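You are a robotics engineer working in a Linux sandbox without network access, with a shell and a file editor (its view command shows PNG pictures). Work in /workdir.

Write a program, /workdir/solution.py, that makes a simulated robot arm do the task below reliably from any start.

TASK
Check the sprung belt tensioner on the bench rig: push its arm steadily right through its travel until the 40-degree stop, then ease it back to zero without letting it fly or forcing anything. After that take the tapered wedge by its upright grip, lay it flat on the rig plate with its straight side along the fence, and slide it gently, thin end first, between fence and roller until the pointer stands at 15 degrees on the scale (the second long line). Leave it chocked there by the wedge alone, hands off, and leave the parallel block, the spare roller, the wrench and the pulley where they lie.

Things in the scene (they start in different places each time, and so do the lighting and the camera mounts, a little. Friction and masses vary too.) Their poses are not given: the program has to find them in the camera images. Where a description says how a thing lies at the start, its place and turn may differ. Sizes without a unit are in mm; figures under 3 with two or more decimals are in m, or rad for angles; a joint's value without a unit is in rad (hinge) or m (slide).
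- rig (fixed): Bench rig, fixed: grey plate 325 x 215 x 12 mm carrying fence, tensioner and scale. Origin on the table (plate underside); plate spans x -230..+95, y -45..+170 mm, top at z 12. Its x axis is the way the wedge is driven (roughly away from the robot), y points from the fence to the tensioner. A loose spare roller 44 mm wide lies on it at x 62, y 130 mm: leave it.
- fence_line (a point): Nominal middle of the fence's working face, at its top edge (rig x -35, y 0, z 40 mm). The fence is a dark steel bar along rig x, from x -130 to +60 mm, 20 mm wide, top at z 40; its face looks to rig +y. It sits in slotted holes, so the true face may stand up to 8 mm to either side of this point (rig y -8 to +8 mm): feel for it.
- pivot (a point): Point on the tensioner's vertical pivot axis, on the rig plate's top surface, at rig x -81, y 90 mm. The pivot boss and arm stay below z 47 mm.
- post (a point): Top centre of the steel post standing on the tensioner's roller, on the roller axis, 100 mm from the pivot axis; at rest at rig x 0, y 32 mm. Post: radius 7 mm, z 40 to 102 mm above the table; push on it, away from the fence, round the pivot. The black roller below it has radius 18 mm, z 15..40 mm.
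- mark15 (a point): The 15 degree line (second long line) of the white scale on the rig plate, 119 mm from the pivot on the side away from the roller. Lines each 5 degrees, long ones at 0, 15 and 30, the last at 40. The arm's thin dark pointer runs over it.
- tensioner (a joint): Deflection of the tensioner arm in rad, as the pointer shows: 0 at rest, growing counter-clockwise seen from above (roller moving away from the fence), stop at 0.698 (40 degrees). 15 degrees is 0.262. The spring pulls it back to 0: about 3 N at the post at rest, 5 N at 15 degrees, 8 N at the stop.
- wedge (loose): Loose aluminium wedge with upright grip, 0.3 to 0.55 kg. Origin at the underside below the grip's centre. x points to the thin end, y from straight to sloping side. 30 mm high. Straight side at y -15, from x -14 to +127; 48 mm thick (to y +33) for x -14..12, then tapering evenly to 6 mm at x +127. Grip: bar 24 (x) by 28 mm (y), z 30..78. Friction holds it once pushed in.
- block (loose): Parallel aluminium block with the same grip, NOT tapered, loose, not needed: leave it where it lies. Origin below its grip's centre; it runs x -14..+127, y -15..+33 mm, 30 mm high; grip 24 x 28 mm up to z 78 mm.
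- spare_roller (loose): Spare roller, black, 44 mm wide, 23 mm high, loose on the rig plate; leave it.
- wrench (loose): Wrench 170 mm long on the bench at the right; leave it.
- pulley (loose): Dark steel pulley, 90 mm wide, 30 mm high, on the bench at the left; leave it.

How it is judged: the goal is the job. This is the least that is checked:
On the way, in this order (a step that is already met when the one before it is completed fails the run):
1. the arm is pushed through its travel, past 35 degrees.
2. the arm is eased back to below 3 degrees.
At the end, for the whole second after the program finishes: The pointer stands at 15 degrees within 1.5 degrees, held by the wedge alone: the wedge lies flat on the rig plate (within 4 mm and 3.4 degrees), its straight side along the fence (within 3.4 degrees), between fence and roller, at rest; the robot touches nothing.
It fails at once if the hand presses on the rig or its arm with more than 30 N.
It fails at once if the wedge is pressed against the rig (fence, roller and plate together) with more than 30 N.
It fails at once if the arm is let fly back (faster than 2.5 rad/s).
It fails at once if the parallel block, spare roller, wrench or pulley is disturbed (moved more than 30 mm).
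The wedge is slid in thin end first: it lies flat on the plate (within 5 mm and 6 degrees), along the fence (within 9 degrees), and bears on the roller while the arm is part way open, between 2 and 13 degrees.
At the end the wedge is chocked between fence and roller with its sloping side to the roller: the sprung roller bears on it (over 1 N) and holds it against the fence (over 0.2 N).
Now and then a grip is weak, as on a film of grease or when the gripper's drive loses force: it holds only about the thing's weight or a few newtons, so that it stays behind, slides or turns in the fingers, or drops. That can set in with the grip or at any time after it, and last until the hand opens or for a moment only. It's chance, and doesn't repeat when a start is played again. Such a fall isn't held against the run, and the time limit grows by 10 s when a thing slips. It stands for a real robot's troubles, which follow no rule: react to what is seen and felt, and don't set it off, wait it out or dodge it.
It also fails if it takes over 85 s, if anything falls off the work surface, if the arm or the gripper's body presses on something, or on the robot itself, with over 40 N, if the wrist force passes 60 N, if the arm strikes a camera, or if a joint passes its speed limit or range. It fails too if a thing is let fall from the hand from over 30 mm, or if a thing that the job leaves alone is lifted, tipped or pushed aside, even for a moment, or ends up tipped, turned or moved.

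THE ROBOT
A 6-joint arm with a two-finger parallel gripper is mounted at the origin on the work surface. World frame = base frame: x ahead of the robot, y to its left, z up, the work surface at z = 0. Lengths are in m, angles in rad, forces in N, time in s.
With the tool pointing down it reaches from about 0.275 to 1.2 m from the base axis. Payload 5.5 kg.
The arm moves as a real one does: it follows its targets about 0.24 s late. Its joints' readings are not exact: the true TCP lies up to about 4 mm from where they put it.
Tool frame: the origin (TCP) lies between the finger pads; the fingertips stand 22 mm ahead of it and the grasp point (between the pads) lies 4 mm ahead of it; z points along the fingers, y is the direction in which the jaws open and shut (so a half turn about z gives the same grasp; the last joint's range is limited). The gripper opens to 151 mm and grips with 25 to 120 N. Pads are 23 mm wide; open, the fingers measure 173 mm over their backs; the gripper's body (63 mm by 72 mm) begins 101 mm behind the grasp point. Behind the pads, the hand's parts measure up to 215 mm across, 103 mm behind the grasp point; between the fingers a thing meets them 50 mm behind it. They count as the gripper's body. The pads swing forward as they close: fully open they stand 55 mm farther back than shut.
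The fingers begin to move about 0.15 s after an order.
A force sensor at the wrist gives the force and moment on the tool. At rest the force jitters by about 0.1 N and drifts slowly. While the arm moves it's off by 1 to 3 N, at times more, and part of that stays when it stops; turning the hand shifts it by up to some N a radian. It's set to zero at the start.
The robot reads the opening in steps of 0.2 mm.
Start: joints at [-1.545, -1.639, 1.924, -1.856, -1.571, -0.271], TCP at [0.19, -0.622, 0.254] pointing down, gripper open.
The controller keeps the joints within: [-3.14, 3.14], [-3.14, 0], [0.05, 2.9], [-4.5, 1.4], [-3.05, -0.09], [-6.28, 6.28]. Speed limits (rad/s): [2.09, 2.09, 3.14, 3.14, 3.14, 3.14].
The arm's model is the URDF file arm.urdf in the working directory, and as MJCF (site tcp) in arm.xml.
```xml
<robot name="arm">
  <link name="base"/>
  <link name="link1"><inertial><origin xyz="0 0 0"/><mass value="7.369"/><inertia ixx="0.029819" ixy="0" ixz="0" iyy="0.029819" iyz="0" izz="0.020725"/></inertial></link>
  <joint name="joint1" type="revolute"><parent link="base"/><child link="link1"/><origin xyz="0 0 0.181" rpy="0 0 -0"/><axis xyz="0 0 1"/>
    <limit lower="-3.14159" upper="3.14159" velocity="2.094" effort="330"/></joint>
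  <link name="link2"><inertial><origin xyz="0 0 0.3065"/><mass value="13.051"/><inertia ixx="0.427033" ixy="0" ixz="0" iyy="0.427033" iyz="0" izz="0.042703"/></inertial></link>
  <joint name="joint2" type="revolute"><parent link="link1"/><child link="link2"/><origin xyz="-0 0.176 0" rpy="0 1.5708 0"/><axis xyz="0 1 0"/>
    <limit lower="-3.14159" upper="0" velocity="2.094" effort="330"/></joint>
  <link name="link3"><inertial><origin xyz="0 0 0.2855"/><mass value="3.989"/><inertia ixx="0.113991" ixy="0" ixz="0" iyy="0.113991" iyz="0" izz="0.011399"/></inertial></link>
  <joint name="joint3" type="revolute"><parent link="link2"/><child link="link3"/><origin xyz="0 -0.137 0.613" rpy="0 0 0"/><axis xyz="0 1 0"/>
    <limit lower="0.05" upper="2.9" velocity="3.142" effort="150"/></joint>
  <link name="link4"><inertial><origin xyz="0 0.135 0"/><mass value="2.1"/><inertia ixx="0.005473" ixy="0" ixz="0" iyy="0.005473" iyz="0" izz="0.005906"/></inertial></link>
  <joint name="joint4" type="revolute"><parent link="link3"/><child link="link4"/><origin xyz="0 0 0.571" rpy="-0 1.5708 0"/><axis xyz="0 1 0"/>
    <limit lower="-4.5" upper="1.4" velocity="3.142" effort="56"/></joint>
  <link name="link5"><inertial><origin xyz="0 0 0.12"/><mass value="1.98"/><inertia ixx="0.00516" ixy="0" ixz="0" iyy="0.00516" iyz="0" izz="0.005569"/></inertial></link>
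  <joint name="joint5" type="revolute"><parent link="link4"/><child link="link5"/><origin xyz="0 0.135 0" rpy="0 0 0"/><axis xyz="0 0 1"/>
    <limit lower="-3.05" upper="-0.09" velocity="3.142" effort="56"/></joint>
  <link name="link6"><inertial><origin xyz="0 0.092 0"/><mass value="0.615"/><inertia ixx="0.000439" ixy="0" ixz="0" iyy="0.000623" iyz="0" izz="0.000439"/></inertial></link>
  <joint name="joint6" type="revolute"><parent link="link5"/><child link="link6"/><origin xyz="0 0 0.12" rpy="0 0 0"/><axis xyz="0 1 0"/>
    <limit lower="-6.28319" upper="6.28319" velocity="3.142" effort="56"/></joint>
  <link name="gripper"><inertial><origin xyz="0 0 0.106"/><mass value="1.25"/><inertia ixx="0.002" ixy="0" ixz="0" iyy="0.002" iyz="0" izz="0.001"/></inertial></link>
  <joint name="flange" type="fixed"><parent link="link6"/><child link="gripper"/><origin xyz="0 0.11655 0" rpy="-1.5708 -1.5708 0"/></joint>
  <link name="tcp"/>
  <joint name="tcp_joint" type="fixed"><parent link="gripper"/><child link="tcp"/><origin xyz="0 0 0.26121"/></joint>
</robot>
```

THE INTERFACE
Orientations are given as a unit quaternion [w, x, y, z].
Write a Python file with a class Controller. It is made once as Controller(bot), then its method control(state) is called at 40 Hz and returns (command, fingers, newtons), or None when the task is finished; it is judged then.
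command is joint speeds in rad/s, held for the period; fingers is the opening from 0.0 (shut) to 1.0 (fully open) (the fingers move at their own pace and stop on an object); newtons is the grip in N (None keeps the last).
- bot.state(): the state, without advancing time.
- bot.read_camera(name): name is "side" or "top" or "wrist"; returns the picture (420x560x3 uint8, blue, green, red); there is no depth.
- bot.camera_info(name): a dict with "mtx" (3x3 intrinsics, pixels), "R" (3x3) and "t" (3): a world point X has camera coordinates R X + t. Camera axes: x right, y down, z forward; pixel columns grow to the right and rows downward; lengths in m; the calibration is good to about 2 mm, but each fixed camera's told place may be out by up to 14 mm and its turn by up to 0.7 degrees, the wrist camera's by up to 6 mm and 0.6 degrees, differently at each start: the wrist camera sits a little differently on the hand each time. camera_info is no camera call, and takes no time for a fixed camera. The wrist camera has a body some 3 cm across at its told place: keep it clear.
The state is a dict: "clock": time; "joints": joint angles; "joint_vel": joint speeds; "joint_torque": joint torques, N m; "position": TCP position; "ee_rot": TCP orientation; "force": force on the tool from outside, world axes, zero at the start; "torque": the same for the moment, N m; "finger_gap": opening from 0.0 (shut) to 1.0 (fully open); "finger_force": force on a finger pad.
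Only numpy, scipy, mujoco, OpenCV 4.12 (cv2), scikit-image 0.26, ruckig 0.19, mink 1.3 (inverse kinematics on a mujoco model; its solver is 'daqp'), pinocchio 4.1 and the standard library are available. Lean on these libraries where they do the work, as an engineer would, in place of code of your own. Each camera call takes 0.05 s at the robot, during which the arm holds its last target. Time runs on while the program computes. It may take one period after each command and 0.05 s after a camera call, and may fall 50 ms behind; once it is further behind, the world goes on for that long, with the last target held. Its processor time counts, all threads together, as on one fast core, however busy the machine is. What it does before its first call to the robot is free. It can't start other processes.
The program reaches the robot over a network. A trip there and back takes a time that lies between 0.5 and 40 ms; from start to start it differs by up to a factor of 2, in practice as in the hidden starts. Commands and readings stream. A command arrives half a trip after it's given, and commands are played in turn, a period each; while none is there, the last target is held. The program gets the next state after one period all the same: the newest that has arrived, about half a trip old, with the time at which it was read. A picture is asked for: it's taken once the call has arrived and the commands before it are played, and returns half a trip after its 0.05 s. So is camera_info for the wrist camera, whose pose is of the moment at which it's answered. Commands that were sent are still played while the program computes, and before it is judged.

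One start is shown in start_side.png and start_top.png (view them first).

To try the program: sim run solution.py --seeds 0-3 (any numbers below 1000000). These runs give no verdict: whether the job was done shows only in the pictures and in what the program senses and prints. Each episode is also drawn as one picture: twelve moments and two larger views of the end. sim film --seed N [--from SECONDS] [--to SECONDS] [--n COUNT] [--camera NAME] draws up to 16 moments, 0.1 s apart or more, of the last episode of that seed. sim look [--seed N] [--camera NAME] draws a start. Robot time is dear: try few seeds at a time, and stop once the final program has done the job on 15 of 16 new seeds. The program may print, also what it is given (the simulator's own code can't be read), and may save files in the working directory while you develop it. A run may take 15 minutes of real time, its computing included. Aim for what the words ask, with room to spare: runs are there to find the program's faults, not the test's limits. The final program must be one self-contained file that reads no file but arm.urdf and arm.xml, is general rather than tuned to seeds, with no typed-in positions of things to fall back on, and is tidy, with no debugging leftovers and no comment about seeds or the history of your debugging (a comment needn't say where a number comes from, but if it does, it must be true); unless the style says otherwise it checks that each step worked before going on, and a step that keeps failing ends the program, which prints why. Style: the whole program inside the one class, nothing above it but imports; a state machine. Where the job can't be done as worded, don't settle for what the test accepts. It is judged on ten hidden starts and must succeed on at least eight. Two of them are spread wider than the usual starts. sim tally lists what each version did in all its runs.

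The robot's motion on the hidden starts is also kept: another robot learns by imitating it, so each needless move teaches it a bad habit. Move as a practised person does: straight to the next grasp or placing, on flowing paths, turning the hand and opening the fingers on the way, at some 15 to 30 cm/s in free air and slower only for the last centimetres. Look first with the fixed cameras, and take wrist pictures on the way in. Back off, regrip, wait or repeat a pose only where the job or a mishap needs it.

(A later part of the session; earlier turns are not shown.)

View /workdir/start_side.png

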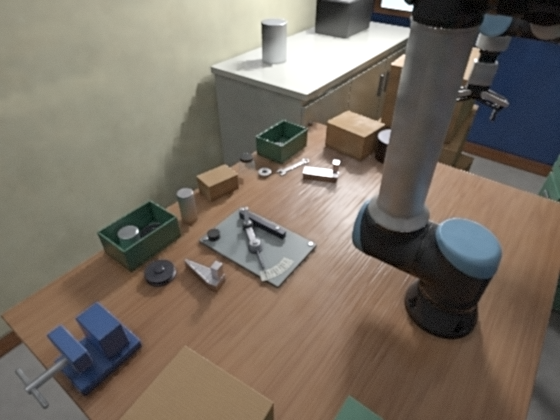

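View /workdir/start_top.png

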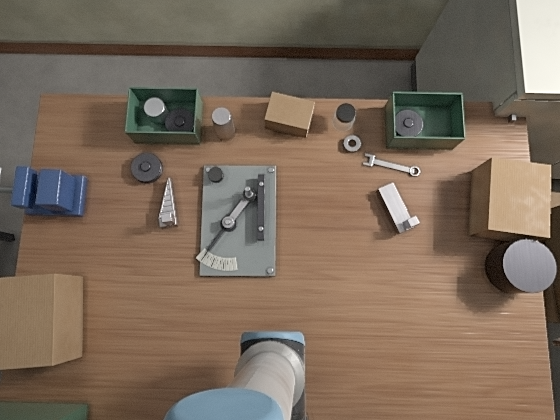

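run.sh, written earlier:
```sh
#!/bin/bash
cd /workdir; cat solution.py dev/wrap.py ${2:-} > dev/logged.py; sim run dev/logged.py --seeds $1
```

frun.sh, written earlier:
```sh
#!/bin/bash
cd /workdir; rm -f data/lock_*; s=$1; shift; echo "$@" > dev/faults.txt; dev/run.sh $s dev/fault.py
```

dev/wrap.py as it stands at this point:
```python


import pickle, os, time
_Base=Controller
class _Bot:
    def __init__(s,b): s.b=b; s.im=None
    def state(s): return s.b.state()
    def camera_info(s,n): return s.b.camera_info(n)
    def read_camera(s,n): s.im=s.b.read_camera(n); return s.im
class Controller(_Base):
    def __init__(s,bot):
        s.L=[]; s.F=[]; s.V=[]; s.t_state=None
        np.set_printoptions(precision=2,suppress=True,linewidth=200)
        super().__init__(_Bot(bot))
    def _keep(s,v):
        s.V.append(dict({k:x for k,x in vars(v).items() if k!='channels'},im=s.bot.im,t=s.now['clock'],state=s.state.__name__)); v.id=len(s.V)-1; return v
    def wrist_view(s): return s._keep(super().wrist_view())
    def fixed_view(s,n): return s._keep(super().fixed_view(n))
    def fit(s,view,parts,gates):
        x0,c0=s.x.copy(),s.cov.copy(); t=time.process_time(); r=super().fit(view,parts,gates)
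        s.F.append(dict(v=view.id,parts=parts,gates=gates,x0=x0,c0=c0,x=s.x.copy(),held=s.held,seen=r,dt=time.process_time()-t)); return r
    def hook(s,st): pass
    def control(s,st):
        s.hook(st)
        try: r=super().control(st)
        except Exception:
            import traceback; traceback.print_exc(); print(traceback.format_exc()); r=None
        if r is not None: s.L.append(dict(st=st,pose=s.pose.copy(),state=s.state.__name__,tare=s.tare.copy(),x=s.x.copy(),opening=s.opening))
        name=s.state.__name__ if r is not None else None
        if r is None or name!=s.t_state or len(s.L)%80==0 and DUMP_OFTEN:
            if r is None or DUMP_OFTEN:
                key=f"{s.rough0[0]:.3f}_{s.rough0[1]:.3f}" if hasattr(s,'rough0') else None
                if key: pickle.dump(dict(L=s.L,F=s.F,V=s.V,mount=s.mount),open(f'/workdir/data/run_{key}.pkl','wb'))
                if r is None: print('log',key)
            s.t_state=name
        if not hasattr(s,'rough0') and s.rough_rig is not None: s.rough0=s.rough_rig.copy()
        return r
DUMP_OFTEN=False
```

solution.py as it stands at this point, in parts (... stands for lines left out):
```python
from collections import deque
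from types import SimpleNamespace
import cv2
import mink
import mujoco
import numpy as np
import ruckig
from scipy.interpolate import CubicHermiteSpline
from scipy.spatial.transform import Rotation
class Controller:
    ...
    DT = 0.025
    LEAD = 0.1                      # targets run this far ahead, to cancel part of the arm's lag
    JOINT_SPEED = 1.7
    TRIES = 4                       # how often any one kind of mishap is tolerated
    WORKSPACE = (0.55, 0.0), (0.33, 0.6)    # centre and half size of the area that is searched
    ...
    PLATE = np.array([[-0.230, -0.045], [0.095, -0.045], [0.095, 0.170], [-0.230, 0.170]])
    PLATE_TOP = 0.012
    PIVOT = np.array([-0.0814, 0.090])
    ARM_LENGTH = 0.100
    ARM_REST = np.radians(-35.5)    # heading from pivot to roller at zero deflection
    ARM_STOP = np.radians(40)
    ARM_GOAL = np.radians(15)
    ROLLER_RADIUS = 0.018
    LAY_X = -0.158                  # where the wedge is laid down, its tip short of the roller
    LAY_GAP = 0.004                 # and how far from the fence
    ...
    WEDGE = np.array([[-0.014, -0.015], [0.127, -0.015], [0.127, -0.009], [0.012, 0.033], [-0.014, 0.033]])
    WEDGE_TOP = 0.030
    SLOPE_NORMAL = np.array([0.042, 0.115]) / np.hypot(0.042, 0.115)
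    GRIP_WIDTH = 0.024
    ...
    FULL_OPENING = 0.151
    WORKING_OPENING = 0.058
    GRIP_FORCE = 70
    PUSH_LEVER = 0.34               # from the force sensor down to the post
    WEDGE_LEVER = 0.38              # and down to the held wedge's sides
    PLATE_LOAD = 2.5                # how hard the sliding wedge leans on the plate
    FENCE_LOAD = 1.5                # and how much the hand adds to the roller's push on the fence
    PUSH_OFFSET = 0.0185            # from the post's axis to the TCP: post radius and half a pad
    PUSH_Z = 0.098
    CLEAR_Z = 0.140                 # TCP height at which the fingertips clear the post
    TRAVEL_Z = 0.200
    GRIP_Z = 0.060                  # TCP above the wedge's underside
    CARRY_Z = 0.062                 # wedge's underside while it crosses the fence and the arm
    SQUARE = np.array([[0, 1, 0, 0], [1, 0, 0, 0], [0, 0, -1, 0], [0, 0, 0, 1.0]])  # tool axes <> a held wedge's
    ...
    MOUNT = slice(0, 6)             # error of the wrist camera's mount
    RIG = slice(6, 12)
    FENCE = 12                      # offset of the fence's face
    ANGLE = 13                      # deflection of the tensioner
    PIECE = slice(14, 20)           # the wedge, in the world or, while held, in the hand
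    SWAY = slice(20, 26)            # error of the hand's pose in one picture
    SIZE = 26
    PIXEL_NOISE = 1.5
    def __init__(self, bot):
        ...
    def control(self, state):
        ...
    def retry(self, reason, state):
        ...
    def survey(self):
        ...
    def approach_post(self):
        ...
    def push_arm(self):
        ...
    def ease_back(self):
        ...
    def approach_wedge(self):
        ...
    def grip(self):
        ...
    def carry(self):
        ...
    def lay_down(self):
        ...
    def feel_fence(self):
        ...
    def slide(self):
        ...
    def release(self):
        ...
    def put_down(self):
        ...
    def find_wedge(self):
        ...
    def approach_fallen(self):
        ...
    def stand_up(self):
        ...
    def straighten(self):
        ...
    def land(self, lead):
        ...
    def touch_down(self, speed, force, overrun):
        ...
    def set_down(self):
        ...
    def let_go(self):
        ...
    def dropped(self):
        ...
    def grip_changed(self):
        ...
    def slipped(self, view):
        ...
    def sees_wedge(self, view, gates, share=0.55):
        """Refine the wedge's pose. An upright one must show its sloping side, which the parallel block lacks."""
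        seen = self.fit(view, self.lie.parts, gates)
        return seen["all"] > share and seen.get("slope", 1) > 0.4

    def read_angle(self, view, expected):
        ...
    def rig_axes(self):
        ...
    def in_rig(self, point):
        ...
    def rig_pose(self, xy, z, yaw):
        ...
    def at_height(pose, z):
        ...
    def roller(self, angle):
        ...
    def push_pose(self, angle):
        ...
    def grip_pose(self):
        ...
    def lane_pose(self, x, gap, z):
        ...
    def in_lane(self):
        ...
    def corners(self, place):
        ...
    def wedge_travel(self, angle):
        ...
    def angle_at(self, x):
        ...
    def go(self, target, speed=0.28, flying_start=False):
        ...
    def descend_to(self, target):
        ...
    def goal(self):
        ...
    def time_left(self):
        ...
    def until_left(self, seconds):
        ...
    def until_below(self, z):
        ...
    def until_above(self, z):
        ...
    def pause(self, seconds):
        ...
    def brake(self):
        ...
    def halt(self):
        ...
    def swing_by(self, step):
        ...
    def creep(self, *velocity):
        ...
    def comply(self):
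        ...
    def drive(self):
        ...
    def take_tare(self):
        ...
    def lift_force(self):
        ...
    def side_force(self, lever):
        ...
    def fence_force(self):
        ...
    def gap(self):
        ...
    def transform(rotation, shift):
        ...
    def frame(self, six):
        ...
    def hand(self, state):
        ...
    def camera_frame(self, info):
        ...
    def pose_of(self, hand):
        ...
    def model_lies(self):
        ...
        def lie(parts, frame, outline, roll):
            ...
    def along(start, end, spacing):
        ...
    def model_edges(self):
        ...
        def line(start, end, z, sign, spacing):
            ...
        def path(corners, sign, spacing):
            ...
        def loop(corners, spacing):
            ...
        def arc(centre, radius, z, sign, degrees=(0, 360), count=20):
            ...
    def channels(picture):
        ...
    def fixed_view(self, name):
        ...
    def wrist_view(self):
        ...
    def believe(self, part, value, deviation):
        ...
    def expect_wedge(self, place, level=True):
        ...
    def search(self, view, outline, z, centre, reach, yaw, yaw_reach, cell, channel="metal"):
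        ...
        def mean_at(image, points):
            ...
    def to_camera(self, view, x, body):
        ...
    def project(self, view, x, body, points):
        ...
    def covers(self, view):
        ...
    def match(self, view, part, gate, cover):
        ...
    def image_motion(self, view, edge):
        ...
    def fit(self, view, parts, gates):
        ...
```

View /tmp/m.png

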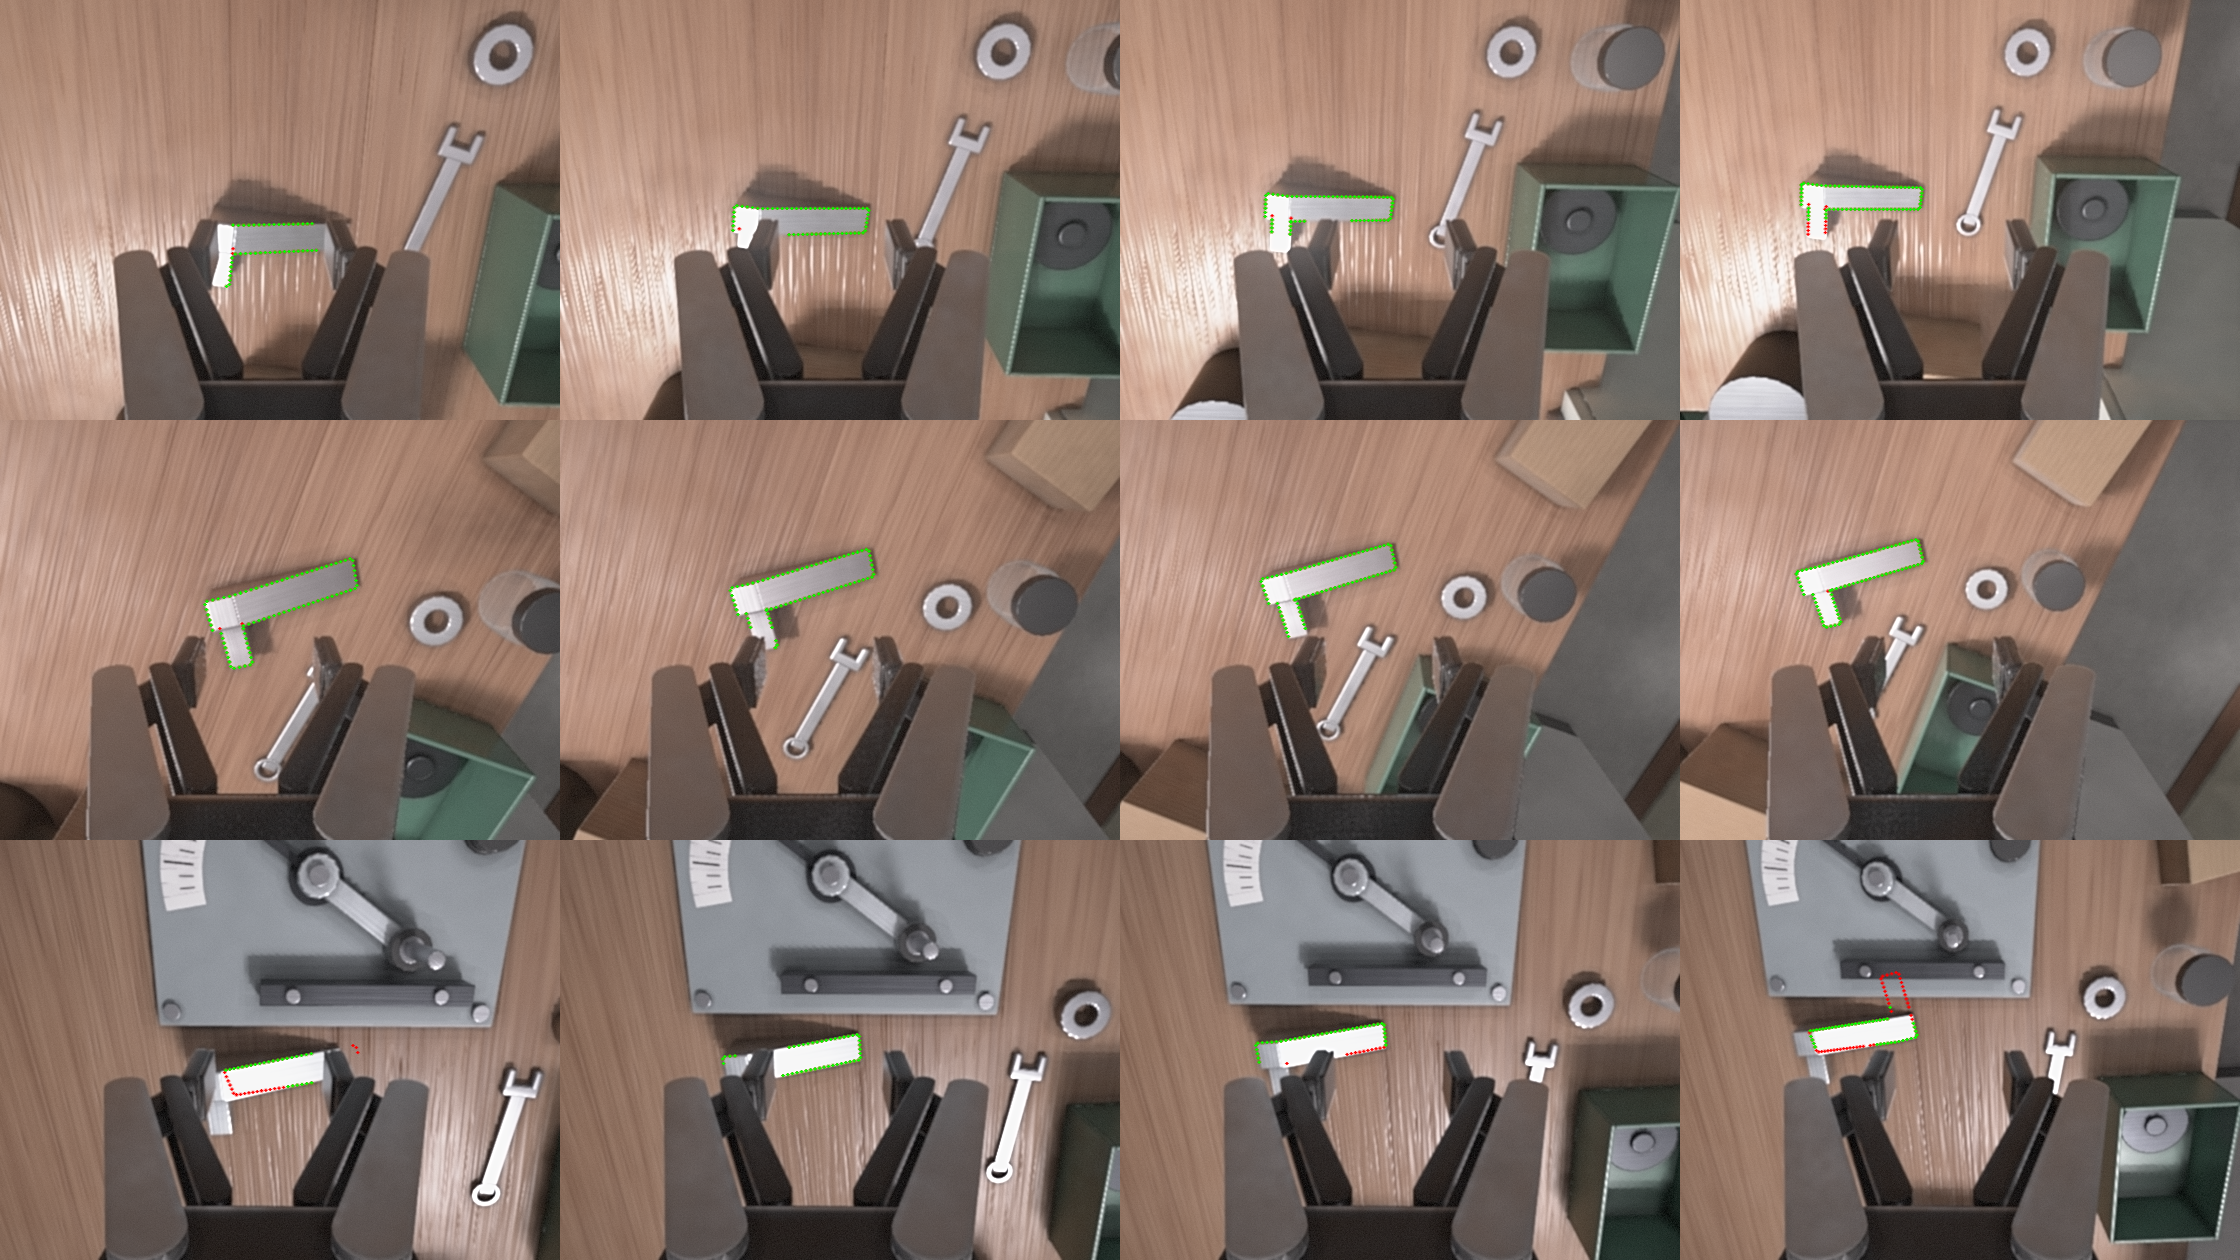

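```bash
cd /workdir; python3 - <<'E'
s=open('solution.py').read()
a='''        seen = self.fit(view, self.lie.parts, gates)
        return seen["all"] > share and seen.get("slope", 1) > 0.4
'''
assert a in s
s=s.replace(a,'''        before = self.x.copy(), self.cov.copy()
        seen = self.fit(view, self.lie.parts, gates)
        if seen["all"] > share and seen.get("slope", 1) > 0.4:
            return True
        self.x, self.cov = before
        return False
''')
open('solution.py','w').write(s)
E
sed -i 's/^DUMP_OFTEN=False/DUMP_OFTEN=True/' dev/wrap.py; dev/frun.sh 21-26 table table edge lane rig rig
```

```text
seed 21: ran (26.85 s, 0.38 s of it while the program computed)
  peaks (forces smoothed over 0.04 s; joint_speed as a share of its limit): {'wrist_N': 12.71, 'joint_speed': 0.53}
  printed:
    fault lane
    inject at 14.67
    At 15.1 s the wedge slipped in the fingers; trying again.
    Done: the wedge holds the pointer at 14.9 degrees.
    log 0.644_-0.152
seed 22: ran (47.48 s, 0.96 s of it while the program computed)
  peaks (forces smoothed over 0.04 s; joint_speed as a share of its limit): {'wrist_N': 14.32, 'joint_speed': 0.29}
  printed:
    fault edge
    inject at 15.22
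    At 15.7 s the wedge slipped in the fingers; trying again.
    At 37.4 s the fence wasn't felt; trying again.
    Done: the wedge holds the pointer at 14.9 degrees.
    log 0.668_-0.064
seed 23: ran (29.52 s, 0.68 s of it while the program computed)
  peaks (forces smoothed over 0.04 s; joint_speed as a share of its limit): {'wrist_N': 12.2, 'joint_speed': 0.47}
  printed:
    fault table
    inject at 14.37
    At 14.9 s the wedge slipped in the fingers; trying again.
    Done: the wedge holds the pointer at 14.8 degrees.
    log 0.700_-0.096
seed 24: ran (43.38 s, 0.78 s of it while the program computed)
  peaks (forces smoothed over 0.04 s; joint_speed as a share of its limit): {'wrist_N': 14.34, 'joint_speed': 0.27}
  printed:
    fault table
    inject at 14.97
    At 15.5 s the wedge slipped in the fingers; trying again.
    Done: the wedge holds the pointer at 14.8 degrees.
    log 0.612_-0.080
seed 25: ran (29.44 s, 0.4 s of it while the program computed)
  peaks (forces smoothed over 0.04 s; joint_speed as a share of its limit): {'wrist_N': 14.03, 'joint_speed': 0.24}
  printed:
    fault rig
    inject at 17.39
    At 17.9 s the wedge slipped in the fingers; trying again.
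    Done: the wedge holds the pointer at 14.8 degrees.
    log 0.644_-0.216
seed 26: ran (43.86 s, 0.57 s of it while the program computed)
  peaks (forces smoothed over 0.04 s; joint_speed as a share of its limit): {'wrist_N': 11.92, 'joint_speed': 0.31}
  printed:
    fault rig
    inject at 15.7
    At 16.2 s the wedge slipped in the fingers; trying again.
    Done: the wedge holds the pointer at 14.7 degrees.
    log 0.620_-0.024
seed 21 drawn, picture: /workdir/pics/film_30_21.png
seed 22 drawn, picture: /workdir/pics/film_30_22.png
seed 23 drawn, picture: /workdir/pics/film_30_23.png
seed 24 drawn, picture: /workdir/pics/film_30_24.png
seed 25 drawn, picture: /workdir/pics/film_30_25.png
seed 26 drawn, picture: /workdir/pics/film_30_26.png
6 run
```

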